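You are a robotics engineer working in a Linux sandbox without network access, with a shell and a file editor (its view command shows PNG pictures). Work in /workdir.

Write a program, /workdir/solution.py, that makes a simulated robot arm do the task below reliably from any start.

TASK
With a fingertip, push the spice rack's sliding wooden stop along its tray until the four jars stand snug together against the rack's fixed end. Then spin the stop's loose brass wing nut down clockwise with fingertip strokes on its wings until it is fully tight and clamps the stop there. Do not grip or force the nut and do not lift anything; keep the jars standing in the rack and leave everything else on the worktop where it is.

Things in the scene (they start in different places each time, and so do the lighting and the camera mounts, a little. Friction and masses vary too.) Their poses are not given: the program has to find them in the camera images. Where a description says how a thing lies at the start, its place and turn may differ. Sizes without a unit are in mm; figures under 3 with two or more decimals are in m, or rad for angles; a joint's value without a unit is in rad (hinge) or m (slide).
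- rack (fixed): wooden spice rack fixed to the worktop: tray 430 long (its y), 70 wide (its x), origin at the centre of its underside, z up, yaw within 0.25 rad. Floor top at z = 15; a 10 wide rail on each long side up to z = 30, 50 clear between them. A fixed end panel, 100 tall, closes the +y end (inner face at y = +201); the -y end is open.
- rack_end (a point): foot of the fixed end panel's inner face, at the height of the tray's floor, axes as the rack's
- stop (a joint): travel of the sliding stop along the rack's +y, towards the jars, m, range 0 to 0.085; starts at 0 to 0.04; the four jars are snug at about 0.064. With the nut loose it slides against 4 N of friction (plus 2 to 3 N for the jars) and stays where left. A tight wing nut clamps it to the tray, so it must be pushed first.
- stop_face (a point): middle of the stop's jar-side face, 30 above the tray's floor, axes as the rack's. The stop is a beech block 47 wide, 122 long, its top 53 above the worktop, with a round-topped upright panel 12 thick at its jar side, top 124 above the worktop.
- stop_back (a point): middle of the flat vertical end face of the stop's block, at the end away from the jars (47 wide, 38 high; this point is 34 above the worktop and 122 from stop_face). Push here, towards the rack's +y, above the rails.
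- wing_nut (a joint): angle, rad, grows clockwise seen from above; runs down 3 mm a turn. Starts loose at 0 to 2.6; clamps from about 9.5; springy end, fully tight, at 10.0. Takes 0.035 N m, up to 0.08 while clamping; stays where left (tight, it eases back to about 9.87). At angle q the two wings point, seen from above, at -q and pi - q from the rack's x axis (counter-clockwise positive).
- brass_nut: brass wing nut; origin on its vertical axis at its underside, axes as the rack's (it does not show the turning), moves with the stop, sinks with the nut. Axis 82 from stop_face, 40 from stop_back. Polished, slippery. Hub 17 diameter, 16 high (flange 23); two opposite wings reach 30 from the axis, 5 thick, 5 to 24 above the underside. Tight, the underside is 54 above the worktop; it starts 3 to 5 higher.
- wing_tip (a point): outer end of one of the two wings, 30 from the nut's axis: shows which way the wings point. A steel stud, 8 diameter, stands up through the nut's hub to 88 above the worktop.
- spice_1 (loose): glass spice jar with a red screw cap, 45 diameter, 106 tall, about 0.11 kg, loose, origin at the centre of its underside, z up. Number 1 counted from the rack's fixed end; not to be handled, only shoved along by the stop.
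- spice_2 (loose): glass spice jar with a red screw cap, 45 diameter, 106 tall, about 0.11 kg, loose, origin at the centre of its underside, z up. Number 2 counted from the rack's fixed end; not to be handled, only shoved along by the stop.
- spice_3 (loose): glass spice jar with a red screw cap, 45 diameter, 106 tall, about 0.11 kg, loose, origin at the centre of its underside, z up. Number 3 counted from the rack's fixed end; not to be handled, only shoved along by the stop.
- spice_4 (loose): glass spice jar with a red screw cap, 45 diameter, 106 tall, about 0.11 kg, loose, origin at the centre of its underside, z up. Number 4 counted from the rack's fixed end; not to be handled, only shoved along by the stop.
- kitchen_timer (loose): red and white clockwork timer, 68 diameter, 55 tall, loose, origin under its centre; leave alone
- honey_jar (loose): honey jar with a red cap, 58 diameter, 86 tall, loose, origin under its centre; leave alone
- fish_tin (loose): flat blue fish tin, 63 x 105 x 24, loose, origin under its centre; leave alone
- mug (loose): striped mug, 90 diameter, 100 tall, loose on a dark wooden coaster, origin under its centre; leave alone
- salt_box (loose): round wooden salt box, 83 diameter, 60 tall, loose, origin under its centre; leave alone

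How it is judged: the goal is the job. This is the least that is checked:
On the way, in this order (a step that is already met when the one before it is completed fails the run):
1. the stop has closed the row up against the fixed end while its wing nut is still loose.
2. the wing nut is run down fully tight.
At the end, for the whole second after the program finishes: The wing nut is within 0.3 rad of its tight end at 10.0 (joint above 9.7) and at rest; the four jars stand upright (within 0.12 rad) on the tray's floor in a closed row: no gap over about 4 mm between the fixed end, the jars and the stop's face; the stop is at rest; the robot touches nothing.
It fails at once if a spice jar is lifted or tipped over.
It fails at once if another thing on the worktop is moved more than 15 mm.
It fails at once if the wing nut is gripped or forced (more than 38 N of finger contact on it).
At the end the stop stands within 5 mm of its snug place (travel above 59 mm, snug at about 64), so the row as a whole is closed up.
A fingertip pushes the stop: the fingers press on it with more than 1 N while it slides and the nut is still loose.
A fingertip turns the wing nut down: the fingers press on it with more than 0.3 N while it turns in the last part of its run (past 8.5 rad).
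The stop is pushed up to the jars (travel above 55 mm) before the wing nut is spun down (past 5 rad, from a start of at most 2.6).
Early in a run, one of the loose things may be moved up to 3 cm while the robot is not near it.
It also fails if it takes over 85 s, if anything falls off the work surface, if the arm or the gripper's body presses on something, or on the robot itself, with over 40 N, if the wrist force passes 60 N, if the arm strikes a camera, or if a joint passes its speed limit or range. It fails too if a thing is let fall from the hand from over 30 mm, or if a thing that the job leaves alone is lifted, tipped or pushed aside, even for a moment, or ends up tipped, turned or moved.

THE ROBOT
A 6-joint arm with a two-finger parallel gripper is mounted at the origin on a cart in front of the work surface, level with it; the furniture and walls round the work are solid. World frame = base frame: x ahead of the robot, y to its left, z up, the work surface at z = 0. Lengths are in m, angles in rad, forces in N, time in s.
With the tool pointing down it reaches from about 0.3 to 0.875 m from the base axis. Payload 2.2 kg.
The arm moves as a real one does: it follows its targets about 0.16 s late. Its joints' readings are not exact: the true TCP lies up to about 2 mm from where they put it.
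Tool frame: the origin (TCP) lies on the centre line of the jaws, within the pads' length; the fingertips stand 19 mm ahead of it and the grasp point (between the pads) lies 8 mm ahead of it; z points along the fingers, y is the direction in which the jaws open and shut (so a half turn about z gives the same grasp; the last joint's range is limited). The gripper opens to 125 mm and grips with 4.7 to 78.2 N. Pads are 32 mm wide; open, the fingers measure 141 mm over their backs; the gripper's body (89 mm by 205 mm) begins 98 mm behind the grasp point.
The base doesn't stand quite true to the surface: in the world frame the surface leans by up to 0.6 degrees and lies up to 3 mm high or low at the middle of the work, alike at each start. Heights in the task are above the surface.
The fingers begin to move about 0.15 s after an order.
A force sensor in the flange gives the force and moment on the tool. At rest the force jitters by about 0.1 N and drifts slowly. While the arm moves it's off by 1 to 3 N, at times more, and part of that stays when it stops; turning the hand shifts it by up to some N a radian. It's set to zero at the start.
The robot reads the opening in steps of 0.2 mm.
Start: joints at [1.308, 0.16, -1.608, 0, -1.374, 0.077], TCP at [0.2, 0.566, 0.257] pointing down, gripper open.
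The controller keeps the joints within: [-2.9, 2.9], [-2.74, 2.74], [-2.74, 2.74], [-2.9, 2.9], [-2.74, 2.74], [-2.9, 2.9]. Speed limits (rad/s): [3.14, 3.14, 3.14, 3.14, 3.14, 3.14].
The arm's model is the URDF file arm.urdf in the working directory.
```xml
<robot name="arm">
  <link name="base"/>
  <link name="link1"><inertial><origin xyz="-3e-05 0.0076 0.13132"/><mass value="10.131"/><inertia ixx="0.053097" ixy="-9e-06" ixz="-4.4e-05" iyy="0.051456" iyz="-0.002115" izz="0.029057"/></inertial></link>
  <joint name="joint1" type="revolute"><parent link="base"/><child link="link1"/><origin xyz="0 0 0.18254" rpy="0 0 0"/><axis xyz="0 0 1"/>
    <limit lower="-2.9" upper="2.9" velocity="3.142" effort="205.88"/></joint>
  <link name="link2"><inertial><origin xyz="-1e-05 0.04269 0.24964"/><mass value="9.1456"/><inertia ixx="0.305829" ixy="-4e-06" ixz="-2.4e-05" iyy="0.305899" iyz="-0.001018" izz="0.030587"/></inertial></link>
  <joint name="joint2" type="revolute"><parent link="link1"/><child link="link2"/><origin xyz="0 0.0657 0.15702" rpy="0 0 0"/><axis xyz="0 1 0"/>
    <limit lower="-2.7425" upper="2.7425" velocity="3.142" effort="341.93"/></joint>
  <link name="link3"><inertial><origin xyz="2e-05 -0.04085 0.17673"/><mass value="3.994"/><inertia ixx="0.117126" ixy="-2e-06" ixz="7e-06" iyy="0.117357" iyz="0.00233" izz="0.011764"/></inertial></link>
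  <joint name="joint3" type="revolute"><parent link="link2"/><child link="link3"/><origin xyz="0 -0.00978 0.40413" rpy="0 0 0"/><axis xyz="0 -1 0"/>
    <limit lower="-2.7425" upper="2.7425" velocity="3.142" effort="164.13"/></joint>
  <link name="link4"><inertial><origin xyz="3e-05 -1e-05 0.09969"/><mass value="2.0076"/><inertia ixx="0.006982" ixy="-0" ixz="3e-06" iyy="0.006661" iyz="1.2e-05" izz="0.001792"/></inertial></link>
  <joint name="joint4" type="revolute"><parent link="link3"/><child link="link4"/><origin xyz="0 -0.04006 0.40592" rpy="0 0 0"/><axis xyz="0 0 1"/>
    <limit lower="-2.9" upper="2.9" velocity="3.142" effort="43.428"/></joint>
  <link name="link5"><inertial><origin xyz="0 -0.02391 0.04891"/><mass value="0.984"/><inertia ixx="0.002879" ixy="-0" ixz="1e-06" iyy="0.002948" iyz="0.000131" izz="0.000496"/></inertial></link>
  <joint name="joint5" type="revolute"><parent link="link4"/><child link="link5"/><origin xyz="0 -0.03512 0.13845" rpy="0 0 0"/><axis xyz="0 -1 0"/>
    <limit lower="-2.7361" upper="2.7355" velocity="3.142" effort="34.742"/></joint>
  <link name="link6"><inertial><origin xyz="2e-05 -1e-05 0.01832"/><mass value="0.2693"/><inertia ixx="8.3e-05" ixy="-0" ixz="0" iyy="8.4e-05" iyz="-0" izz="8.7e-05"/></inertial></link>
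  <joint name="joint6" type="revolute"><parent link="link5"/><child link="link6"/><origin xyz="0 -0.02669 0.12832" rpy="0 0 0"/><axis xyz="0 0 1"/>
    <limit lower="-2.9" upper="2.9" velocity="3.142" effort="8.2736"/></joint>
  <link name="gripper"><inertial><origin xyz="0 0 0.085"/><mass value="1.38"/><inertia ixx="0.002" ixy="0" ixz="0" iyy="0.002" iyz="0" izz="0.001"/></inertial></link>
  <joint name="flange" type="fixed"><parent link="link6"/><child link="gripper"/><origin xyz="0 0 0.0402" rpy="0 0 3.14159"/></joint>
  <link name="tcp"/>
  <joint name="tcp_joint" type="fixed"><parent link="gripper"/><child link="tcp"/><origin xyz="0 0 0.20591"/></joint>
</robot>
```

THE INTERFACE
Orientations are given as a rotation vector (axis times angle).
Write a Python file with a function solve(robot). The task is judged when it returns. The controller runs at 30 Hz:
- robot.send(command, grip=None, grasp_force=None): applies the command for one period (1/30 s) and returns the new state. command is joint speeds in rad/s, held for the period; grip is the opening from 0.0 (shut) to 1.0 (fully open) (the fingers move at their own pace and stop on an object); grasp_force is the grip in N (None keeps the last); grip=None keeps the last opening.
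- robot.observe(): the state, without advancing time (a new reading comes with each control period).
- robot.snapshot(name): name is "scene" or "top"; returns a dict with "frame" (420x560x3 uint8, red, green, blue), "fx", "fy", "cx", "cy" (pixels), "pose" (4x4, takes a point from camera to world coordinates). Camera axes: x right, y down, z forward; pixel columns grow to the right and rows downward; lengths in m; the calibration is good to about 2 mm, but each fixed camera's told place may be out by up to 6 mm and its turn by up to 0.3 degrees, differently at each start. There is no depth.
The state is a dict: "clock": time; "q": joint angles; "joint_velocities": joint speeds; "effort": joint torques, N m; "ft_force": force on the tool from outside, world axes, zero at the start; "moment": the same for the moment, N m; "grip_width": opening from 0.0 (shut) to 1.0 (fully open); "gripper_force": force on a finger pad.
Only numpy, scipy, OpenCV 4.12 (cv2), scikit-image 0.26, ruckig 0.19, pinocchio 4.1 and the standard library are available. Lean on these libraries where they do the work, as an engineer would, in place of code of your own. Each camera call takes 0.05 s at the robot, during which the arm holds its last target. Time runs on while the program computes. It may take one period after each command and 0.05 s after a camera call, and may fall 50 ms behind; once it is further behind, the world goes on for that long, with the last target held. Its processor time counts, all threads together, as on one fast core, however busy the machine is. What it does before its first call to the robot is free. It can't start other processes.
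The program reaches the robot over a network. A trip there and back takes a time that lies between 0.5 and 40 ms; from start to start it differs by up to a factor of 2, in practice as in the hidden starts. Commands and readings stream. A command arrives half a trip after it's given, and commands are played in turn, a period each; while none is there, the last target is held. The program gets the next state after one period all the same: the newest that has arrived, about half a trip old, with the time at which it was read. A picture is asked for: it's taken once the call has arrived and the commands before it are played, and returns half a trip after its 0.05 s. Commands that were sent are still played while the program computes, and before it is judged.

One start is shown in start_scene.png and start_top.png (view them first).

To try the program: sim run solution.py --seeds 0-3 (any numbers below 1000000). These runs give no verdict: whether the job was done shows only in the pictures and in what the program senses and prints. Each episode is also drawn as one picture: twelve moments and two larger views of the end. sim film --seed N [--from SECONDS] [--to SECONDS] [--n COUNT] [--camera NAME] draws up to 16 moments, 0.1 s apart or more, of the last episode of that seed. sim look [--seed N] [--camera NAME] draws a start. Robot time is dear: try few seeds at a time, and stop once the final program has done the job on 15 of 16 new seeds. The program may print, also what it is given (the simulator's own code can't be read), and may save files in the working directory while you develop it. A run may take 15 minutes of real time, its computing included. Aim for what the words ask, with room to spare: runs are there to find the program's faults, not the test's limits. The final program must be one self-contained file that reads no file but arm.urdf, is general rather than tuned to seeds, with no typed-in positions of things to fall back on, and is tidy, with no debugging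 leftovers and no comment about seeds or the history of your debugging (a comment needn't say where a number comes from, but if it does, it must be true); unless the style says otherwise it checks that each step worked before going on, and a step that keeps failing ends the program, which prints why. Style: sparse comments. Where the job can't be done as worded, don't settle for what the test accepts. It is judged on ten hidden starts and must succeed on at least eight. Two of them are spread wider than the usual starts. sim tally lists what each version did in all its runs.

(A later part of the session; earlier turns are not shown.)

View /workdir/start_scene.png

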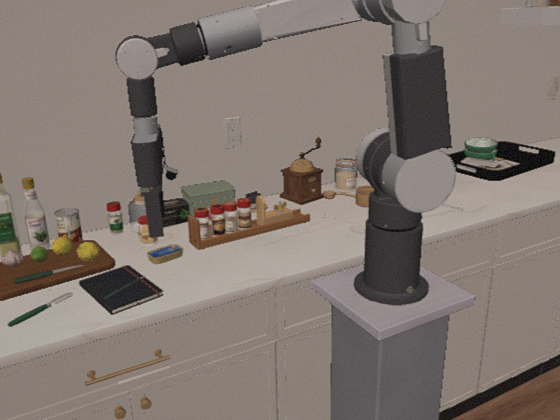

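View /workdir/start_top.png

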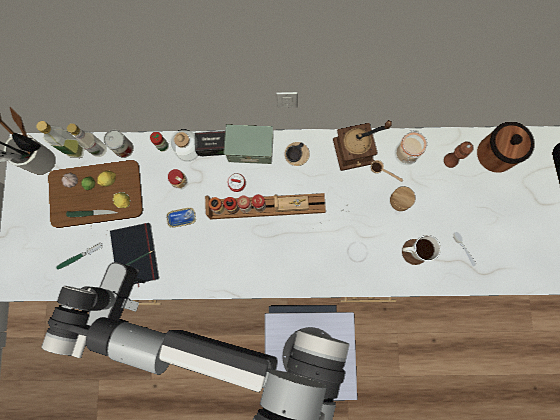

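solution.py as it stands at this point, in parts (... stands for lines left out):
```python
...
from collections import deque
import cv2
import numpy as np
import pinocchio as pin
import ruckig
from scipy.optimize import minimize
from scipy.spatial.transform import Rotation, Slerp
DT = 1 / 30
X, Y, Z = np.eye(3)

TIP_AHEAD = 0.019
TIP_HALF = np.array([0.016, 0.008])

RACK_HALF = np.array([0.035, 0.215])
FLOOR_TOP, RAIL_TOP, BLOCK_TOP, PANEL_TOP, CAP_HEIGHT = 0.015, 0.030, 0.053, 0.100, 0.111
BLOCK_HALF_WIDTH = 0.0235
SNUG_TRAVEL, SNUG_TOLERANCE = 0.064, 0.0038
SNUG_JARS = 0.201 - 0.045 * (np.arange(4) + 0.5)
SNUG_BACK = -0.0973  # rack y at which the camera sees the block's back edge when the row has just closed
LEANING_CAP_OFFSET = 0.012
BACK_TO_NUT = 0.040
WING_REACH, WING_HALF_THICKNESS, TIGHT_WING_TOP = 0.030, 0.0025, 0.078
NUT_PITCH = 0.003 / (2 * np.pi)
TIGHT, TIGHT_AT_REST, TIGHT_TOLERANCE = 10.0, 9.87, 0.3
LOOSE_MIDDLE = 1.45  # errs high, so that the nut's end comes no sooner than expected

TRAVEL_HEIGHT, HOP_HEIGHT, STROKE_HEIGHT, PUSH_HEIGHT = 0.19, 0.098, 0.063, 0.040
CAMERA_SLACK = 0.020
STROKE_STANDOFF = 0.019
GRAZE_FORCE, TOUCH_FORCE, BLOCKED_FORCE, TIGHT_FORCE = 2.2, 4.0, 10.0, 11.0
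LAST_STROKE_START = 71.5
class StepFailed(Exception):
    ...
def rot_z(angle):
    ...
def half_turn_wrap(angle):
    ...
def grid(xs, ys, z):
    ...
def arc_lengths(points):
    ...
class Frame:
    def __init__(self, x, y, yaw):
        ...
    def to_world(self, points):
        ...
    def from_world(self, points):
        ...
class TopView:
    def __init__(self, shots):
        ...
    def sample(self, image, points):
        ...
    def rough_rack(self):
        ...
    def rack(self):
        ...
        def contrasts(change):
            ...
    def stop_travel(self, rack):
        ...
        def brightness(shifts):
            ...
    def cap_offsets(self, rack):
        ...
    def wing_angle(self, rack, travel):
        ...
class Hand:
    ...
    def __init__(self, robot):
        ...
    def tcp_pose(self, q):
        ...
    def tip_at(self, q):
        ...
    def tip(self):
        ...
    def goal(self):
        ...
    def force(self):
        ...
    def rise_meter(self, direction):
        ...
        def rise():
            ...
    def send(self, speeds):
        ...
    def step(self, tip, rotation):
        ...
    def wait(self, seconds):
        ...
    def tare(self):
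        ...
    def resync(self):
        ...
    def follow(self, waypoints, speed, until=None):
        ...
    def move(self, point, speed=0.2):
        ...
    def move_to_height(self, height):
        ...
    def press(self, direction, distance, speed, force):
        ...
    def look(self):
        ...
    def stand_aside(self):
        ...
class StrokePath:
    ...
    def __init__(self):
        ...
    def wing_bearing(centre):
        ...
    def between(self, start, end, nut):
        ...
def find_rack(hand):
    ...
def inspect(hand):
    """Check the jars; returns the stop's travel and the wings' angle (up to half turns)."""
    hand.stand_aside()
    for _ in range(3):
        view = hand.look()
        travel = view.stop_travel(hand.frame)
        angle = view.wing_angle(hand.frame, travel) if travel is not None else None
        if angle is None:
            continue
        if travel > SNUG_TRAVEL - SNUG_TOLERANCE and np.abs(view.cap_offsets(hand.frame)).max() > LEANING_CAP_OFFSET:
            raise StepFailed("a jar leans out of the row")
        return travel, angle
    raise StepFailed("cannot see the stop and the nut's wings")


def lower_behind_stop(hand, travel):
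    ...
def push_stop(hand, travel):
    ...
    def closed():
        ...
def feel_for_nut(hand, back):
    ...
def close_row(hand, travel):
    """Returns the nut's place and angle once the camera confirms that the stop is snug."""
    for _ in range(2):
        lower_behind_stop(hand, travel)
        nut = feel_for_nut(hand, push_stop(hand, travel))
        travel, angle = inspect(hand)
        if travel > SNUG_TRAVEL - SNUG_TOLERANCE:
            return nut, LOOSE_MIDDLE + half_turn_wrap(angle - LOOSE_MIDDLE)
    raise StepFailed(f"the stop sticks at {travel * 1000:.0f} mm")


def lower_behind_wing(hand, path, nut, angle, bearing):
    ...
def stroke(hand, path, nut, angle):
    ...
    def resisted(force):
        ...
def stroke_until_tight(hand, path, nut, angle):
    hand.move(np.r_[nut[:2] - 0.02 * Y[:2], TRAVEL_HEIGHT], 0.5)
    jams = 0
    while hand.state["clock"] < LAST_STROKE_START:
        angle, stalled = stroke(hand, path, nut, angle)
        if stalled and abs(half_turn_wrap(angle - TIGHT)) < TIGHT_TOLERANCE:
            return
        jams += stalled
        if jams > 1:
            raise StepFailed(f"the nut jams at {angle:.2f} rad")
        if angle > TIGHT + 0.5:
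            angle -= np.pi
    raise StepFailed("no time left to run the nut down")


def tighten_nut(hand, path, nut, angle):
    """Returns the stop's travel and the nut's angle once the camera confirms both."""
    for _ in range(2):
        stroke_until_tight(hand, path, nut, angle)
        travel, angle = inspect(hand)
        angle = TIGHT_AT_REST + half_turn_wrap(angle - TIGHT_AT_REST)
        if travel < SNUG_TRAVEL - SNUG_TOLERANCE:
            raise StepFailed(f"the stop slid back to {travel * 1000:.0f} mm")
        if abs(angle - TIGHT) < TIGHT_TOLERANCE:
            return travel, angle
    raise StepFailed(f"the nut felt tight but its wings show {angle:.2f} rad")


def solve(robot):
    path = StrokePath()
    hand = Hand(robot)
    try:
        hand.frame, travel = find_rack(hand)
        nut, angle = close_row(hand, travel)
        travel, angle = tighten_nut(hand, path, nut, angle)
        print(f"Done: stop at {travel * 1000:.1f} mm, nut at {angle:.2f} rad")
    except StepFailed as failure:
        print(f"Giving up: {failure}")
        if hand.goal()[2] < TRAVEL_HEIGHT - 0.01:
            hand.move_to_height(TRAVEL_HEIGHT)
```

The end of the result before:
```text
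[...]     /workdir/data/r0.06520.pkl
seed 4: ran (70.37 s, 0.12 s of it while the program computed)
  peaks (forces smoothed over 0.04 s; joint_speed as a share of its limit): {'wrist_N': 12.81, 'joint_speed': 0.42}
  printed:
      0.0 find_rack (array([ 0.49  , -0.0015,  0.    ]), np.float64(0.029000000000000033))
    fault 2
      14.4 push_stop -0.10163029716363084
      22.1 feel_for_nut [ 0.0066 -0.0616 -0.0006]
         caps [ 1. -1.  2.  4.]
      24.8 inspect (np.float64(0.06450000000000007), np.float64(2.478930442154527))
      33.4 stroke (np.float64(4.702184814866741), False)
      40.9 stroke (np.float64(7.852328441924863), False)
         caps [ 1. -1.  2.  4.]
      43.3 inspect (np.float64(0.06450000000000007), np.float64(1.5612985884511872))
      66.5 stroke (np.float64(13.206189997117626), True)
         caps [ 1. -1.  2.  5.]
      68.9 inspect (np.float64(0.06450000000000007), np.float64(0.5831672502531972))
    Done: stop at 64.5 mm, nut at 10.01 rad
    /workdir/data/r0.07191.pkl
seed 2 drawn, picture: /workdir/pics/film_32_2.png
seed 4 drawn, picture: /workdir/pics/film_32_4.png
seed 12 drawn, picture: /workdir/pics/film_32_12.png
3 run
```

```bash
cd /workdir; python - <<'E'
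s=open('solution.py').read()
def rep(a,b):
    global s
    assert s.count(a)==1,a
    s=s.replace(a,b)
rep("TIGHT, TIGHT_AT_REST, TIGHT_TOLERANCE = 10.0, 9.87, 0.3","TIGHT, TIGHT_TOLERANCE = 10.0, 0.3")
rep("angle = TIGHT_AT_REST + half_turn_wrap(angle - TIGHT_AT_REST)","angle = TIGHT + TIGHT_TOLERANCE - (TIGHT + TIGHT_TOLERANCE - angle) % np.pi")
rep("""        if travel > SNUG_TRAVEL - SNUG_TOLERANCE and np.abs(view.cap_offsets(hand.frame)).max() > LEANING_CAP_OFFSET:
            raise StepFailed("a jar leans out of the row")
""","""        if travel > SNUG_TRAVEL - SNUG_TOLERANCE:
            offset = np.abs(view.cap_offsets(hand.frame)).max()
            print(f"Row closed at {travel * 1000:.1f} mm, caps within {offset * 1000:.0f} mm of the centre line")
            if offset > LEANING_CAP_OFFSET:
                raise StepFailed("a jar leans out of the row")
""")
rep('''    """Returns the stop's travel and the nut's angle once the camera confirms both."""''','''    """Returns the nut's angle once the camera confirms it tight, with the stop still snug."""''')
rep("""TIGHT_TOLERANCE:
            return travel, angle""","""TIGHT_TOLERANCE:
            return angle""")
rep("""        travel, angle = tighten_nut(hand, path, nut, angle)
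        print(f"Done: stop at {travel * 1000:.1f} mm, nut at {angle:.2f} rad")""","""        angle = tighten_nut(hand, path, nut, angle)
        print(f"Done: nut tight at {angle:.2f} rad")""")
rep("SNUG_TOLERANCE = 0.064, 0.0038","SNUG_TOLERANCE = 0.064, 0.003")
open('solution.py','w').write(s)
E
cat solution.py; sim run solution.py --seeds 200-203
```

```text
"""Close up the spice rack's row of jars, then stroke its wing nut tight.

The top camera finds the rack, the stop and the wings; touch then pins down the
nut's axis. The shut fingers are the fingertip, and are kept square to the rack.
"""
from collections import deque

import cv2
import numpy as np
import pinocchio as pin
import ruckig
from scipy.optimize import minimize
from scipy.spatial.transform import Rotation, Slerp

DT = 1 / 30
X, Y, Z = np.eye(3)

TIP_AHEAD = 0.019
TIP_HALF = np.array([0.016, 0.008])

RACK_HALF = np.array([0.035, 0.215])
FLOOR_TOP, RAIL_TOP, BLOCK_TOP, PANEL_TOP, CAP_HEIGHT = 0.015, 0.030, 0.053, 0.100, 0.111
BLOCK_HALF_WIDTH = 0.0235
SNUG_TRAVEL, SNUG_TOLERANCE = 0.064, 0.003
SNUG_JARS = 0.201 - 0.045 * (np.arange(4) + 0.5)
SNUG_BACK = -0.0973  # rack y at which the camera sees the block's back edge when the row has just closed
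LEANING_CAP_OFFSET = 0.012
BACK_TO_NUT = 0.040
WING_REACH, WING_HALF_THICKNESS, TIGHT_WING_TOP = 0.030, 0.0025, 0.078
NUT_PITCH = 0.003 / (2 * np.pi)
TIGHT, TIGHT_TOLERANCE = 10.0, 0.3
LOOSE_MIDDLE = 1.45  # errs high, so that the nut's end comes no sooner than expected

TRAVEL_HEIGHT, HOP_HEIGHT, STROKE_HEIGHT, PUSH_HEIGHT = 0.19, 0.098, 0.063, 0.040
CAMERA_SLACK = 0.020
STROKE_STANDOFF = 0.019
GRAZE_FORCE, TOUCH_FORCE, BLOCKED_FORCE, TIGHT_FORCE = 2.2, 4.0, 10.0, 11.0
LAST_STROKE_START = 71.5


class StepFailed(Exception):
    pass


def rot_z(angle):
    return pin.rpy.rpyToMatrix(0.0, 0.0, angle)


def half_turn_wrap(angle):
    return (angle + np.pi / 2) % np.pi - np.pi / 2


def grid(xs, ys, z):
    return np.stack(np.broadcast_arrays(np.asarray(xs)[:, None], np.asarray(ys)[None, :], z), -1)


def arc_lengths(points):
    return np.r_[0.0, np.cumsum(np.linalg.norm(np.diff(points, axis=0), axis=1))]


class Frame:
    def __init__(self, x, y, yaw):
        self.origin, self.axes = np.array([x, y, 0.0]), rot_z(yaw)

    def to_world(self, points):
        return self.origin + points @ self.axes.T

    def from_world(self, points):
        return (points - self.origin) @ self.axes


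class TopView:
    def __init__(self, shots):
        self.camera = shots[0]
        rgb = np.mean([shot["frame"] for shot in shots], axis=0, dtype=np.float32) + 4
        worktop = self.sample(rgb, grid(np.arange(0.3, 0.7, 0.01), np.arange(-0.4, 0.4, 0.01), 0.0))
        self.red, self.green, self.blue = cv2.split(rgb / np.median(worktop, axis=(0, 1)))

    def sample(self, image, points):
        camera = self.camera
        local = (points - camera["pose"][:3, 3]) @ camera["pose"][:3, :3]
        u = camera["fx"] * local[..., 0] / local[..., 2] + camera["cx"]
        v = camera["fy"] * local[..., 1] / local[..., 2] + camera["cy"]
        return cv2.remap(image, u.astype(np.float32), v.astype(np.float32), cv2.INTER_LINEAR)

    def rough_rack(self):
        """Best place for a tray-sized patch of wood with bare worktop round it."""
        cell = 0.004
        xs, ys = np.arange(0.2, 0.9, cell), np.arange(-0.6, 0.6, cell)
        warmth = (self.red - self.blue) / (self.red + self.green + self.blue)
        covered = np.clip((0.85 - self.blue) / 0.3, 0, 1)
        wood = covered * np.clip((warmth - 0.03) / 0.08, 0, 1)
        covered, wood = (self.sample(image, grid(xs, ys, 0.02)) for image in (covered, wood))
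        window = grid(np.arange(-35, 36) * cell, np.arange(-65, 66) * cell, 0.0)
        candidates = []
        for yaw in np.arange(-0.4, 0.41, 0.025):
            outside = (np.abs(window @ rot_z(yaw))[..., :2] - RACK_HALF).max(axis=-1)
            tray, border = outside < 0, (outside > 0.005) & (outside < 0.022)
            score = cv2.filter2D(wood, -1, tray / tray.sum()) - cv2.filter2D(covered, -1, border / border.sum())
            _, best, _, (column, row) = cv2.minMaxLoc(score)
            candidates.append((best, xs[row], ys[column], yaw))
        score, *pose = max(candidates)
        return np.array(pose) if score > 0.45 else None

    def rack(self):
        """The rack's frame, fitted to the four sides of its outline."""
        rough = self.rough_rack()
        if rough is None:
            return None
        across = np.array([-0.003, -0.0015, 0.0015, 0.003])
        edges = (
            grid(-RACK_HALF[0] - across, np.linspace(-0.2, 0.2, 80), 0.0),
            grid(RACK_HALF[0] + across, np.linspace(-0.2, -0.06, 30), RAIL_TOP),
            grid(np.linspace(-0.022, 0.022, 12), -RACK_HALF[1] - across, FLOOR_TOP).swapaxes(0, 1),
            grid(np.linspace(-0.028, 0.028, 15), RACK_HALF[1] + across, PANEL_TOP).swapaxes(0, 1),
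        )
        scale = np.array([0.004, 0.010, 0.015])

        def contrasts(change):
            frame = Frame(*(rough + change * scale))
            return np.array([np.mean(np.sign(across) @ self.sample(self.blue, frame.to_world(edge))) / 2
                             for edge in edges])

        simplex = np.vstack([np.zeros(3), np.eye(3)]) - 0.25
        fit = minimize(lambda change: -contrasts(change) @ [2, 1, 1, 1], np.zeros(3), method="Nelder-Mead",
                       options={"initial_simplex": simplex, "xatol": 0.02, "fatol": 1e-3})
        return Frame(*(rough + fit.x * scale)) if contrasts(fit.x).mean() > 0.2 else None

    def stop_travel(self, rack):
        """From the step between the pale block's back edge and the dark tray."""
        travels = np.arange(-0.01, 0.09, 0.0005)
        points = grid(np.linspace(-0.018, 0.018, 13), SNUG_BACK - SNUG_TRAVEL + travels, BLOCK_TOP)

        def brightness(shifts):
            return np.mean([self.sample(self.green, rack.to_world(points + shift * Y)) for shift in shifts],
                           axis=(0, 1))

        near = np.linspace(0.001, 0.006, 4)
        step = brightness(near) - brightness(-near)
        best = np.argmax(step)
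        return travels[best] if step[best] > 0.08 else None

    def cap_offsets(self, rack):
        """How far each cap of the closed row lies off the tray's centre line."""
        redness = np.minimum(np.log(self.red / self.green), 0.7)
        turns = np.linspace(0, 2 * np.pi, 24, endpoint=False)
        ring = 0.017 * np.c_[np.cos(turns), np.sin(turns), 0 * turns]
        offsets = []
        for y in SNUG_JARS:
            centres = grid(np.arange(-0.022, 0.022, 0.001), y + np.arange(-0.003, 0.0061, 0.001), CAP_HEIGHT)
            centres = centres.reshape(-1, 1, 3)
            score = self.sample(redness, rack.to_world(centres + ring)).mean(axis=1)
            offsets.append(centres[np.argmax(score), 0, 0])
        return np.array(offsets)

    def wing_angle(self, rack, travel):
        """The nut's angle up to half turns, from the yellowest line through its axis."""
        yellow = np.log(self.green / self.blue)
        centre = np.array([0.0, SNUG_BACK - SNUG_TRAVEL + travel + BACK_TO_NUT, TIGHT_WING_TOP - 0.004])
        angles = np.linspace(0, np.pi, 90, endpoint=False)
        radii = np.outer([-1, 1], np.linspace(0.016, 0.028, 7)).ravel()
        rays = np.stack([np.cos(angles), -np.sin(angles), 0 * angles], -1)
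        lines = rays[:, None] * radii[:, None]
        shifts = grid([-0.0015, 0, 0.0015], [-0.0015, 0, 0.0015], 0.0).reshape(-1, 3)
        score = np.max([self.sample(yellow, rack.to_world(centre + shift + lines)).mean(axis=1)
                        for shift in shifts], axis=0)
        offsets = half_turn_wrap(angles - angles[np.argmax(score)])
        peak = np.maximum(score - score[np.abs(offsets) > 0.5].max(), 0)
        return angles[np.argmax(score)] + np.average(offsets, weights=peak) if peak.max() > 0.03 else None


class Hand:
    """Moves the fingertip; positions and forces are given in self.frame."""

    def __init__(self, robot):
        self.model = pin.buildModelFromUrdf("arm.urdf")
        self.data = self.model.createData()
        self.tcp = self.model.getFrameId("tcp")
        self.robot = robot
        self.state = robot.observe()
        self.target = np.array(self.state["q"])
        self.frame = Frame(0.0, 0.0, 0.0)
        self.forces = deque([np.zeros(3)], maxlen=6)
        self.force_zero = np.zeros(3)

    def tcp_pose(self, q):
        pin.framesForwardKinematics(self.model, self.data, q)
        return self.data.oMf[self.tcp].copy()

    def tip_at(self, q):
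        return self.frame.from_world(self.tcp_pose(q).act(TIP_AHEAD * Z))

    def tip(self):
        return self.tip_at(np.array(self.state["q"]))

    def goal(self):
        return self.tip_at(self.target)

    def force(self):
        return (np.mean(list(self.forces)[-2:], axis=0) - self.force_zero) @ self.frame.axes

    def rise_meter(self, direction):
        """A function, called once a period, giving the growth in resistance over the last second."""
        loads = []

        def rise():
            loads.append(-self.force() @ direction)
            return np.mean(loads[-2:]) - np.median(loads[-36:-9] or loads[:9])

        return rise

    def send(self, speeds):
        self.state = self.robot.send(speeds, grip=0.0, grasp_force=30.0)
        self.target = self.target + speeds * DT
        self.forces.append(np.array(self.state["ft_force"]))

    def step(self, tip, rotation):
        position = self.frame.to_world(tip) - rotation @ (TIP_AHEAD * Z)
        q = self.target.copy()
        for _ in range(3):
            pose = self.tcp_pose(q)
            error = np.r_[position - pose.translation, pin.log3(rotation @ pose.rotation.T)]
            jacobian = pin.computeFrameJacobian(self.model, self.data, q, self.tcp, pin.LOCAL_WORLD_ALIGNED)
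            q += np.linalg.solve(jacobian, error)
        speeds = (q - self.target) / DT
        if np.abs(speeds).max() > 2.8 or np.abs(q).max() > 2.7:
            raise StepFailed("the path is beyond the arm's limits")
        self.send(speeds)

    def wait(self, seconds):
        for _ in range(round(seconds / DT)):
            self.send(np.zeros(6))

    def tare(self):
        self.wait(0.35)
        self.force_zero = np.mean(self.forces, axis=0)

    def resync(self):
        """Take out the standing offset between the summed commands and the joints."""
        self.wait(0.5)
        self.target = np.array(self.state["q"])

    def follow(self, waypoints, speed, until=None):
        """Run along the waypoints, pointing down; True if `until` cut the move short."""
        points = np.vstack([self.goal(), waypoints])
        lengths = arc_lengths(points)
        down = self.frame.axes @ np.diag([1.0, -1.0, -1.0])
        turn = Slerp([0, 1], Rotation.from_matrix([self.tcp_pose(self.target).rotation, down]))
        request, profile = ruckig.InputParameter(1), ruckig.Trajectory(1)
        request.target_position = [lengths[-1]]
        request.max_velocity, request.max_acceleration, request.max_jerk = [speed], [0.8], [6.0]
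        ruckig.Ruckig(1).calculate(request, profile)
        for t in np.arange(DT, profile.duration + DT, DT):
            done = profile.at_time(min(t, profile.duration))[0][0]
            tip = np.array([np.interp(done, lengths, column) for column in points.T])
            self.step(tip, turn(np.clip(done / lengths[-1], 0, 1)).as_matrix())
            if until and until():
                return True
        for _ in range(6 if until else 0):
            self.wait(DT)
            if until():
                return True
        return False

    def move(self, point, speed=0.2):
        self.follow([point], speed)

    def move_to_height(self, height):
        self.move(np.r_[self.goal()[:2], height])

    def press(self, direction, distance, speed, force):
        """Advance until resisted by `force`; returns where that was, or None."""
        if not self.follow([self.goal() + distance * direction], speed, lambda: -self.force() @ direction > force):
            return None
        contact = self.tip()
        self.move(contact - 0.003 * direction)
        return contact

    def look(self):
        return TopView([self.robot.snapshot("top") for _ in range(4)])

    def stand_aside(self):
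        """Rise and swing out from under the top camera."""
        self.move_to_height(TRAVEL_HEIGHT)
        x, y, _ = self.frame.to_world(self.goal())
        self.move(self.frame.from_world(rot_z(np.arctan2(y, x) - 0.6) @ [0.46, 0.0, TRAVEL_HEIGHT]), 0.5)
        self.wait(0.2)


class StrokePath:
    """The fingertip's clockwise way round the nut, at a constant gap from the axis.

    `bearings` holds the direction into which each point shoves the wing ahead of it.
    """

    def __init__(self):
        normals = np.radians(np.arange(419.5, 0, -1))
        outward = np.c_[np.cos(normals), np.sin(normals)]
        corners = STROKE_STANDOFF * outward + TIP_HALF * np.sign(outward)
        lengths = arc_lengths(corners)
        self.points = np.column_stack([np.interp(np.arange(0, lengths[-1], 0.0005), lengths, c) for c in corners.T])
        self.bearings = np.unwrap([self.wing_bearing(point) for point in self.points])
        self.bearings += 2 * np.pi * np.round((np.pi - self.bearings.mean()) / (2 * np.pi))

    @staticmethod
    def wing_bearing(centre):
        span = np.linspace(-1, 1, 65)
        tip = centre + grid(span, span[::2], 0.0).reshape(-1, 3)[:, :2] * TIP_HALF
        tip = tip[:, 0] + 1j * tip[:, 1]
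        tip = tip[np.abs(tip) < WING_REACH]
        middle = complex(*centre)
        lead = np.angle(tip / middle) - np.arcsin(WING_HALF_THICKNESS / np.abs(tip))
        return (np.angle(middle) + lead.min(initial=np.pi)) % (2 * np.pi)

    def between(self, start, end, nut):
        chosen = self.points[np.argmax(self.bearings <= start):np.argmax(self.bearings <= end) + 1]
        return nut + np.c_[chosen, np.full(len(chosen), STROKE_HEIGHT)]


def find_rack(hand):
    for _ in range(3):
        view = hand.look()
        rack = view.rack()
        travel = view.stop_travel(rack) if rack else None
        if travel is not None:
            return rack, travel
    raise StepFailed("cannot see the rack and its stop")


def inspect(hand):
    """Check the jars; returns the stop's travel and the wings' angle (up to half turns)."""
    hand.stand_aside()
    for _ in range(3):
        view = hand.look()
        travel = view.stop_travel(hand.frame)
        angle = view.wing_angle(hand.frame, travel) if travel is not None else None
        if angle is None:
            continue
        if travel > SNUG_TRAVEL - SNUG_TOLERANCE:
            offset = np.abs(view.cap_offsets(hand.frame)).max()
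            print(f"Row closed at {travel * 1000:.1f} mm, caps within {offset * 1000:.0f} mm of the centre line")
            if offset > LEANING_CAP_OFFSET:
                raise StepFailed("a jar leans out of the row")
        return travel, angle
    raise StepFailed("cannot see the stop and the nut's wings")


def lower_behind_stop(hand, travel):
    y = SNUG_BACK - SNUG_TRAVEL + travel - TIP_HALF[1] - CAMERA_SLACK
    hand.move([0.0, y, TRAVEL_HEIGHT], 0.5)
    hand.resync()
    for _ in range(2):
        hand.move([0.0, y, BLOCK_TOP + 0.008])
        hand.tare()
        if hand.press(-Z, hand.goal()[2] - PUSH_HEIGHT, 0.012, TOUCH_FORCE) is None:
            return
        hand.move_to_height(BLOCK_TOP + 0.008)
        y -= 0.012
    raise StepFailed("no room for the fingertip behind the stop")


def push_stop(hand, travel):
    """Push until the row just closes; returns the y of the stop's back face.

    A few newtons more would buckle the row, so the last part is a creep that
    ends at the first rise in force.
    """
    hand.tare()
    first_touch = hand.rise_meter(Y)
    if not hand.follow([hand.goal() + 2.2 * CAMERA_SLACK * Y], 0.012, lambda: first_touch() > GRAZE_FORCE):
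        raise StepFailed("did not feel the stop's back")
    snug = hand.tip()[1] + SNUG_TRAVEL - travel
    if hand.press(Y, max(snug - 0.006 - hand.goal()[1], 0.0), 0.02, BLOCKED_FORCE) is not None:
        raise StepFailed("the stop is blocked")
    rise = hand.rise_meter(Y)

    def closed():
        to_go = snug - hand.tip()[1]
        return rise() > np.interp(to_go, [0.0015, 0.004], [1.0, 2.5]) or to_go < -0.0007

    hand.follow([np.r_[hand.goal()[0], snug + 0.004, PUSH_HEIGHT]], 0.002, closed)
    contact = hand.tip()
    hand.move(contact - 0.004 * Y)
    return contact[1] + TIP_HALF[1]


def feel_for_nut(hand, back):
    """Touch the block's side and the rail; returns the foot of the nut's axis on the worktop."""
    beside = -(BLOCK_HALF_WIDTH + TIP_HALF[0] + CAMERA_SLACK)
    hand.move([beside, back - TIP_HALF[1] - 0.004, PUSH_HEIGHT], 0.1)
    hand.move([beside, back + 0.003, PUSH_HEIGHT], 0.1)
    hand.tare()
    side = hand.press(X, 2.2 * CAMERA_SLACK, 0.01, TOUCH_FORCE)
    if side is None:
        raise StepFailed("did not feel the stop's side")
    hand.tare()
    rail = hand.press(-Z, 0.02, 0.007, TOUCH_FORCE)
    if rail is None:
        raise StepFailed("did not feel the rail")
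    hand.move(hand.goal() + [-0.008, -0.004, 0.006])
    return np.array([side[0] + TIP_HALF[0] + BLOCK_HALF_WIDTH, back + BACK_TO_NUT, rail[2] - RAIL_TOP])


def close_row(hand, travel):
    """Returns the nut's place and angle once the camera confirms that the stop is snug."""
    for _ in range(2):
        lower_behind_stop(hand, travel)
        nut = feel_for_nut(hand, push_stop(hand, travel))
        travel, angle = inspect(hand)
        if travel > SNUG_TRAVEL - SNUG_TOLERANCE:
            return nut, LOOSE_MIDDLE + half_turn_wrap(angle - LOOSE_MIDDLE)
    raise StepFailed(f"the stop sticks at {travel * 1000:.0f} mm")


def lower_behind_wing(hand, path, nut, angle, bearing):
    """Set the fingertip down between the wings; returns the bearing it starts from."""
    wing_top = nut[2] + TIGHT_WING_TOP + NUT_PITCH * (TIGHT - angle)
    for start in (bearing + 0.55, bearing + 1.2):
        entry = path.between(start, start, nut)[0]
        hand.move(np.r_[entry[:2], nut[2] + HOP_HEIGHT])
        hand.move_to_height(wing_top + 0.003)
        hand.tare()
        if hand.press(-Z, 0.007, 0.008, TOUCH_FORCE) is None:
            hand.move(entry, 0.06)
            return start
        hand.move_to_height(nut[2] + HOP_HEIGHT)
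    raise StepFailed("no room for the fingertip between the wings")


def stroke(hand, path, nut, angle):
    """One stroke; returns the nut's new angle and whether it met its end.

    Strokes keep to the nut's -x side, where they press the stop towards the jars.
    """
    bearing = np.radians(210) + half_turn_wrap(-angle - np.radians(210))
    start = lower_behind_wing(hand, path, nut, angle, bearing)
    end = np.pi / 2
    tight_bearing = bearing - (TIGHT - angle)
    slow_from = np.clip(tight_bearing + 0.4, end, start)

    def resisted(force):
        return lambda: np.linalg.norm(hand.force()) > force

    hand.tare()
    stalled = hand.follow(path.between(start, slow_from, nut), 0.05, resisted(TIGHT_FORCE))
    if slow_from > end and not stalled:
        stalled = hand.follow(path.between(slow_from, end, nut), 0.006, resisted(TIGHT_FORCE))
    if stalled:
        hand.wait(0.4)
    reached = path.wing_bearing((hand.tip() - nut)[:2])
    hand.follow(path.between(reached + 0.3, reached + 0.05, nut)[::-1], 0.04)
    hand.move_to_height(nut[2] + HOP_HEIGHT)
    return angle + bearing - reached, stalled


def stroke_until_tight(hand, path, nut, angle):
    hand.move(np.r_[nut[:2] - 0.02 * Y[:2], TRAVEL_HEIGHT], 0.5)
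    jams = 0
    while hand.state["clock"] < LAST_STROKE_START:
        angle, stalled = stroke(hand, path, nut, angle)
        if stalled and abs(half_turn_wrap(angle - TIGHT)) < TIGHT_TOLERANCE:
            return
        jams += stalled
        if jams > 1:
            raise StepFailed(f"the nut jams at {angle:.2f} rad")
        if angle > TIGHT + 0.5:
            angle -= np.pi
    raise StepFailed("no time left to run the nut down")


def tighten_nut(hand, path, nut, angle):
    """Returns the nut's angle once the camera confirms it tight, with the stop still snug."""
    for _ in range(2):
        stroke_until_tight(hand, path, nut, angle)
        travel, angle = inspect(hand)
        angle = TIGHT + TIGHT_TOLERANCE - (TIGHT + TIGHT_TOLERANCE - angle) % np.pi
        if travel < SNUG_TRAVEL - SNUG_TOLERANCE:
            raise StepFailed(f"the stop slid back to {travel * 1000:.0f} mm")
        if abs(angle - TIGHT) < TIGHT_TOLERANCE:
            return angle
    raise StepFailed(f"the nut felt tight but its wings show {angle:.2f} rad")


def solve(robot):
    path = StrokePath()
    hand = Hand(robot)
    try:
        hand.frame, travel = find_rack(hand)
        nut, angle = close_row(hand, travel)
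        angle = tighten_nut(hand, path, nut, angle)
        print(f"Done: nut tight at {angle:.2f} rad")
    except StepFailed as failure:
        print(f"Giving up: {failure}")
        if hand.goal()[2] < TRAVEL_HEIGHT - 0.01:
            hand.move_to_height(TRAVEL_HEIGHT)
seed 200: ran (61.43 s, 0.15 s of it while the program computed)
  peaks (forces smoothed over 0.04 s; joint_speed as a share of its limit): {'wrist_N': 12.76, 'joint_speed': 0.43}
  printed:
    Row closed at 64.0 mm, caps within 3 mm of the centre line
    Row closed at 64.0 mm, caps within 3 mm of the centre line
    Done: nut tight at 10.00 rad
seed 201: ran (59.03 s, 0.15 s of it while the program computed)
  peaks (forces smoothed over 0.04 s; joint_speed as a share of its limit): {'wrist_N': 13.95, 'joint_speed': 0.39}
  printed:
    Row closed at 63.5 mm, caps within 2 mm of the centre line
    Row closed at 63.5 mm, caps within 3 mm of the centre line
    Done: nut tight at 10.00 rad
seed 202: ran (54.57 s, 0.15 s of it while the program computed)
  peaks (forces smoothed over 0.04 s; joint_speed as a share of its limit): {'wrist_N': 12.08, 'joint_speed': 0.37}
  printed:
    Row closed at 63.5 mm, caps within 2 mm of the centre line
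    Row closed at 63.5 mm, caps within 2 mm of the centre line
    Done: nut tight at 10.00 rad
seed 203: ran (58.46 s, 0.17 s of it while the program computed)
  peaks (forces smoothed over 0.04 s; joint_speed as a share of its limit): {'wrist_N': 12.71, 'joint_speed': 0.39}
  printed:
    Row closed at 63.0 mm, caps within 2 mm of the centre line
    Row closed at 63.0 mm, caps within 2 mm of the centre line
    Done: nut tight at 10.02 rad
seed 200 drawn, picture: /workdir/pics/film_36_200.png
seed 201 drawn, picture: /workdir/pics/film_36_201.png
seed 202 drawn, picture: /workdir/pics/film_36_202.png
seed 203 drawn, picture: /workdir/pics/film_36_203.png
4 run
```

View /workdir/pics/film_36_203.png

```bash
cd /workdir; sim run solution.py --seeds 204-209 | grep -v drawn
```

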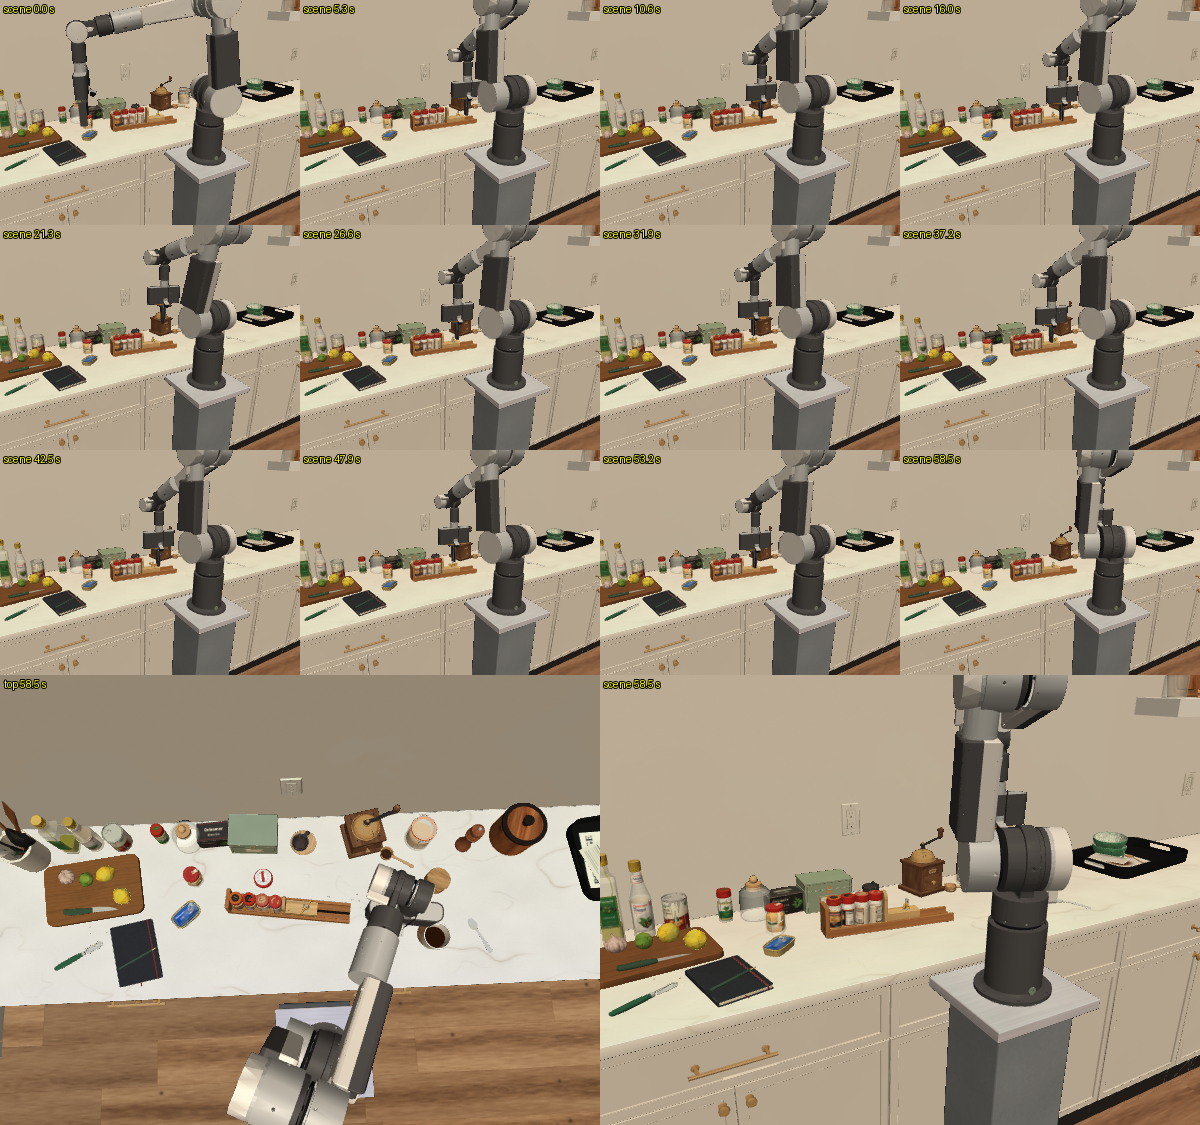

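```text
seed 204: ran (54.67 s, 0.15 s of it while the program computed)
  peaks (forces smoothed over 0.04 s; joint_speed as a share of its limit): {'wrist_N': 13.1, 'joint_speed': 0.41}
  printed:
    Row closed at 65.0 mm, caps within 3 mm of the centre line
    Row closed at 65.0 mm, caps within 3 mm of the centre line
    Done: nut tight at 10.01 rad
seed 205: ran (60.98 s, 0.16 s of it while the program computed)
  peaks (forces smoothed over 0.04 s; joint_speed as a share of its limit): {'wrist_N': 12.09, 'joint_speed': 0.43}
  printed:
    Row closed at 64.5 mm, caps within 4 mm of the centre line
    Row closed at 65.0 mm, caps within 4 mm of the centre line
    Done: nut tight at 10.01 rad
seed 206: ran (54.54 s, 0.13 s of it while the program computed)
  peaks (forces smoothed over 0.04 s; joint_speed as a share of its limit): {'wrist_N': 11.74, 'joint_speed': 0.39}
  printed:
    Row closed at 65.5 mm, caps within 4 mm of the centre line
    Row closed at 65.0 mm, caps within 4 mm of the centre line
    Done: nut tight at 10.05 rad
seed 207: ran (62.28 s, 0.14 s of it while the program computed)
  peaks (forces smoothed over 0.04 s; joint_speed as a share of its limit): {'wrist_N': 12.75, 'joint_speed': 0.41}
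  printed:
    Row closed at 65.0 mm, caps within 3 mm of the centre line
    Row closed at 65.5 mm, caps within 3 mm of the centre line
    Done: nut tight at 10.02 rad
seed 208: ran (55.54 s, 0.12 s of it while the program computed)
  peaks (forces smoothed over 0.04 s; joint_speed as a share of its limit): {'wrist_N': 12.76, 'joint_speed': 0.38}
  printed:
    Row closed at 63.5 mm, caps within 2 mm of the centre line
    Row closed at 63.5 mm, caps within 2 mm of the centre line
    Done: nut tight at 10.02 rad
seed 209: ran (56.06 s, 0.15 s of it while the program computed)
  peaks (forces smoothed over 0.04 s; joint_speed as a share of its limit): {'wrist_N': 12.35, 'joint_speed': 0.41}
  printed:
    Row closed at 64.5 mm, caps within 2 mm of the centre line
    Row closed at 65.0 mm, caps within 3 mm of the centre line
    Done: nut tight at 10.01 rad
6 run
```

```bash
cd /workdir; sim run solution.py --seeds 210-215 | grep -v drawn; sim tally; python - <<'E'
import cv2,glob,numpy as np
T=[]
for s in range(200,216):
    im=cv2.imread(glob.glob(f'pics/film_*_{s}.png')[0]);T.append(cv2.resize(im[855:955,170:410],None,fx=2,fy=2,interpolation=cv2.INTER_CUBIC))
    T[-1]=np.vstack([T[-1],cv2.resize(im[855:955,770:1010],None,fx=2,fy=2,interpolation=cv2.INTER_CUBIC)])
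cv2.imwrite('pics/v.png',np.vstack([np.hstack(T[i:i+4]) for i in range(0,16,4)]))
E
```

View /workdir/pics/v.png

```text
seed 210: ran (54.77 s, 0.12 s of it while the program computed)
  peaks (forces smoothed over 0.04 s; joint_speed as a share of its limit): {'wrist_N': 12.92, 'joint_speed': 0.4}
  printed:
    Row closed at 63.5 mm, caps within 5 mm of the centre line
    Row closed at 64.0 mm, caps within 5 mm of the centre line
    Done: nut tight at 10.00 rad
seed 211: ran (61.63 s, 0.16 s of it while the program computed)
  peaks (forces smoothed over 0.04 s; joint_speed as a share of its limit): {'wrist_N': 12.58, 'joint_speed': 0.43}
  printed:
    Row closed at 63.5 mm, caps within 2 mm of the centre line
    Row closed at 63.5 mm, caps within 2 mm of the centre line
    Done: nut tight at 9.98 rad
seed 212: ran (60.48 s, 0.14 s of it while the program computed)
  peaks (forces smoothed over 0.04 s; joint_speed as a share of its limit): {'wrist_N': 13.18, 'joint_speed': 0.42}
  printed:
    Row closed at 63.5 mm, caps within 2 mm of the centre line
    Row closed at 63.5 mm, caps within 2 mm of the centre line
    Done: nut tight at 10.02 rad
seed 213: ran (54.41 s, 0.13 s of it while the program computed)
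  peaks (forces smoothed over 0.04 s; joint_speed as a share of its limit): {'wrist_N': 12.8, 'joint_speed': 0.36}
  printed:
    Row closed at 65.0 mm, caps within 3 mm of the centre line
    Row closed at 65.0 mm, caps within 3 mm of the centre line
    Done: nut tight at 10.02 rad
seed 214: ran (55.22 s, 0.17 s of it while the program computed)
  peaks (forces smoothed over 0.04 s; joint_speed as a share of its limit): {'wrist_N': 12.66, 'joint_speed': 0.4}
  printed:
    Row closed at 64.0 mm, caps within 5 mm of the centre line
    Row closed at 64.0 mm, caps within 5 mm of the centre line
    Done: nut tight at 10.01 rad
seed 215: ran (60.47 s, 0.12 s of it while the program computed)
  peaks (forces smoothed over 0.04 s; joint_speed as a share of its limit): {'wrist_N': 12.3, 'joint_speed': 0.37}
  printed:
    Row closed at 65.0 mm, caps within 3 mm of the centre line
    Row closed at 65.0 mm, caps within 3 mm of the centre line
    Done: nut tight at 10.02 rad
6 run
version 1, dev/grab.py: 2 runs, on seeds 0-1; peak wrist force 1 N, highest fall 0 mm, largest shift of a thing to be left alone 0 mm
version 2, dev/exp1.py: 1 runs, on seeds 1; peak wrist force 13 N, highest fall 0 mm, largest shift of a thing to be left alone 0 mm
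version 3, dev/grab.py: 17 runs, on seeds 2-13,100,102,104,116,121; peak wrist force 1 N, highest fall 0 mm, largest shift of a thing to be left alone 0 mm
version 4, dev/logged.py: 1 runs, on seeds 1; peak wrist force 15 N, highest fall 0 mm, largest shift of a thing to be left alone 0 mm
version 5, dev/logged.py: 4 runs, on seeds 2-5; peak wrist force 15 N, highest fall 0 mm, largest shift of a thing to be left alone 0 mm
version 6, dev/logged.py: 4 runs, on seeds 2,5-6,11; peak wrist force 13 N, highest fall 0 mm, largest shift of a thing to be left alone 0 mm
version 7, dev/faulty.py: 3 runs, on seeds 2,4,12; peak wrist force 13 N, highest fall 0 mm, largest shift of a thing to be left alone 0 mm
version 8, solution.py as it stands: 16 runs, on seeds 200-215; peak wrist force 14 N, highest fall 0 mm, largest shift of a thing to be left alone 0 mm
```

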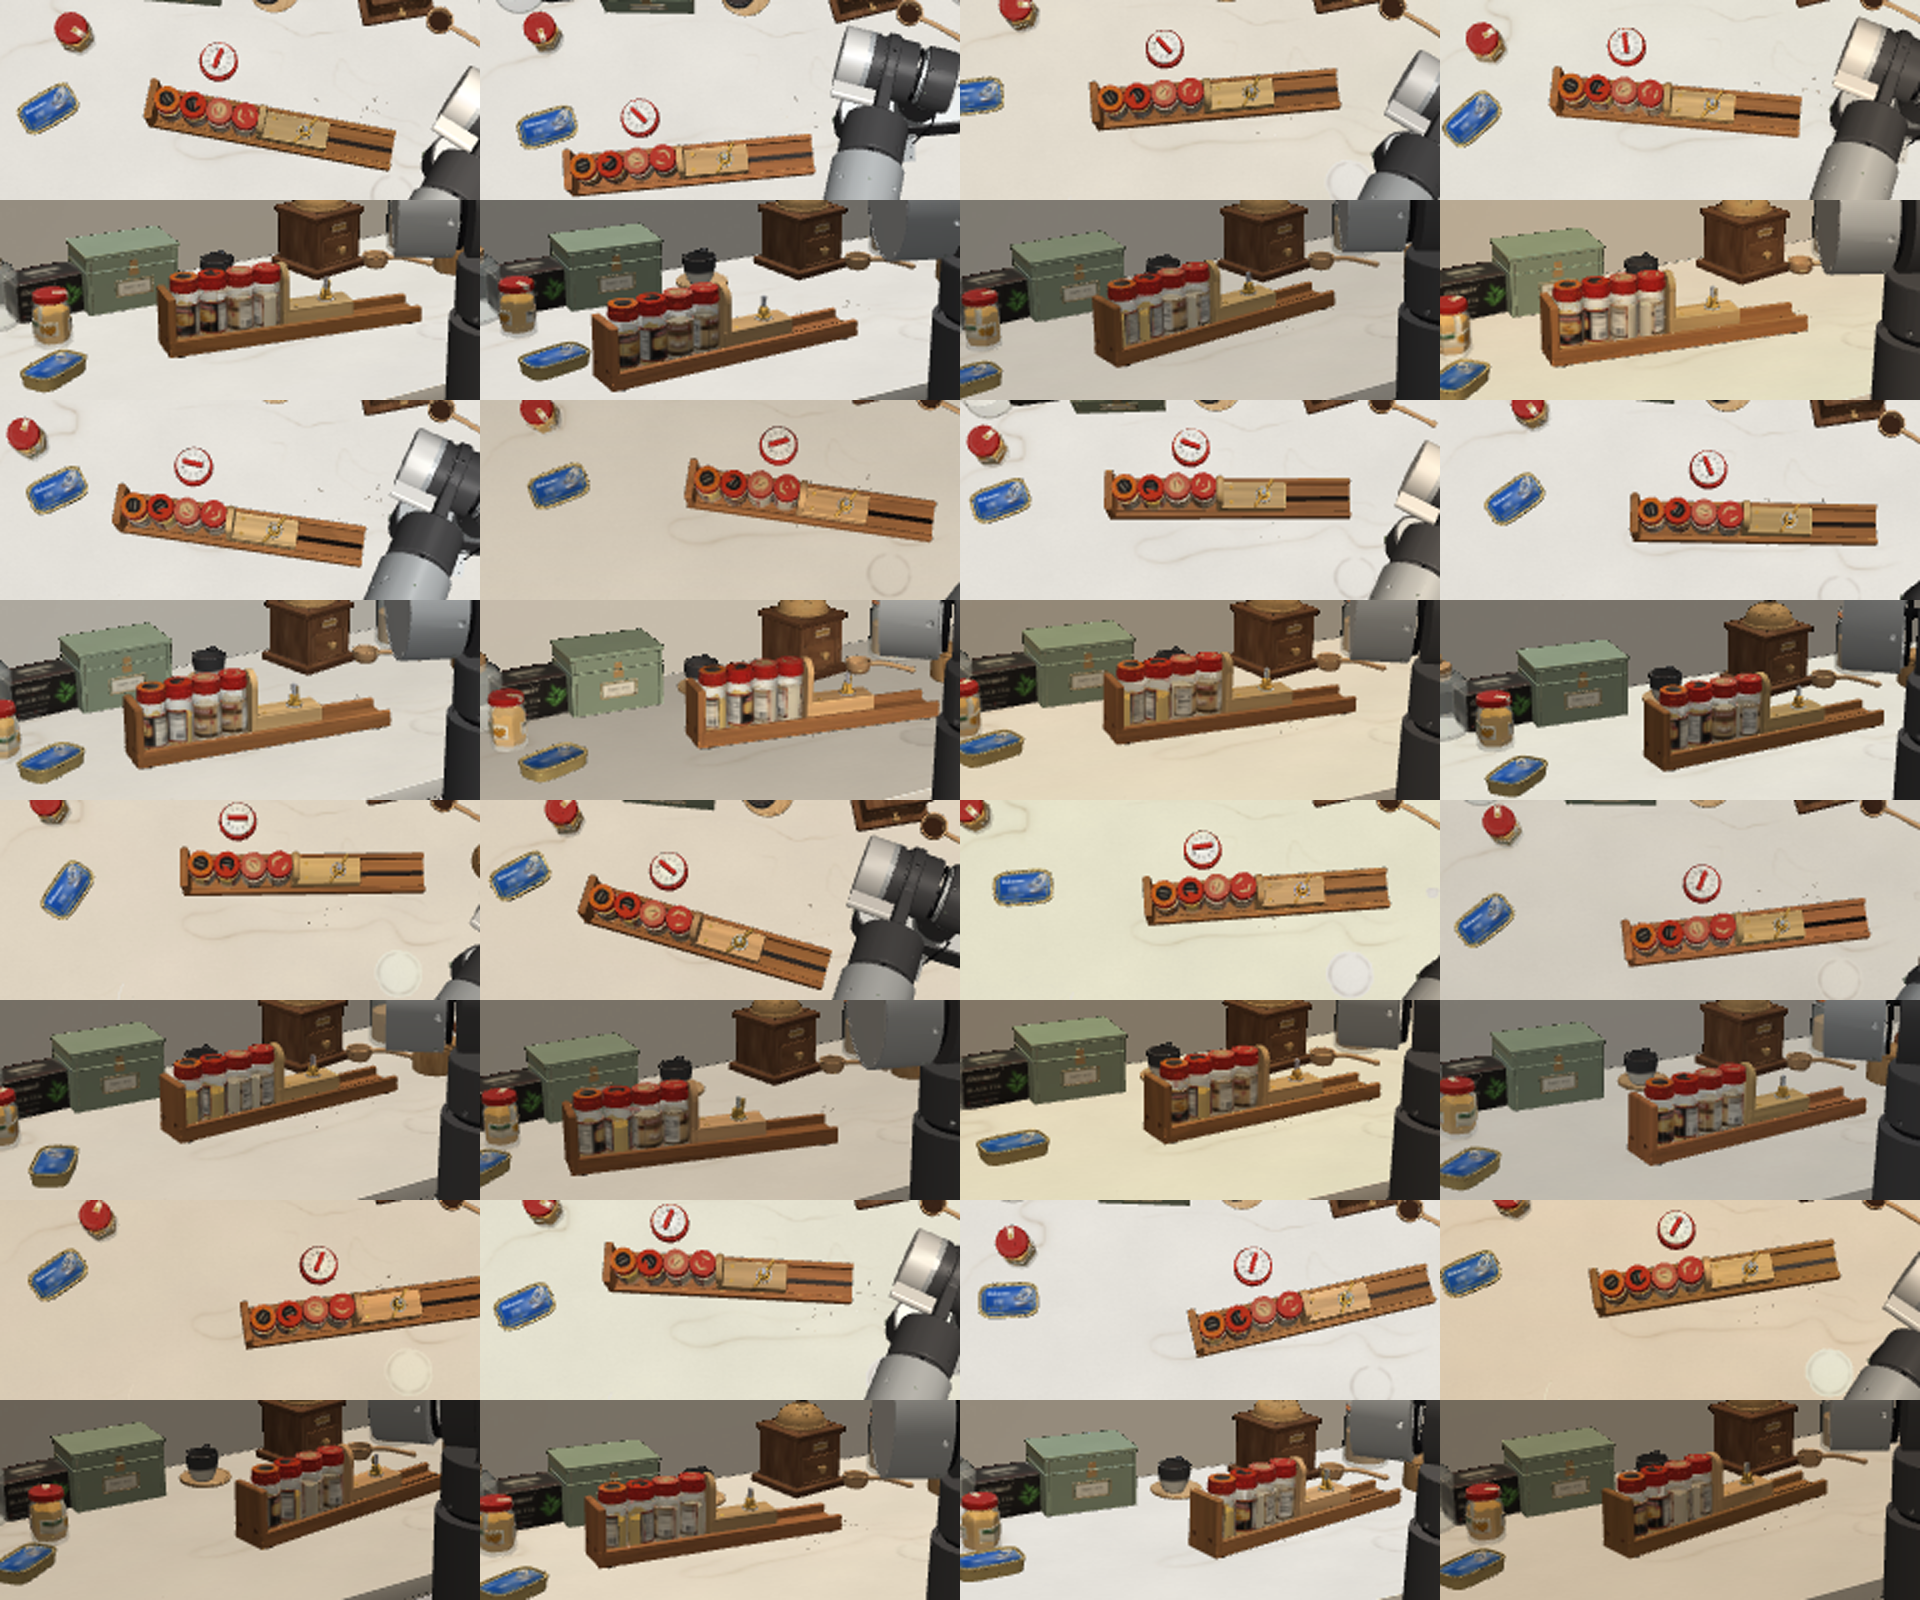

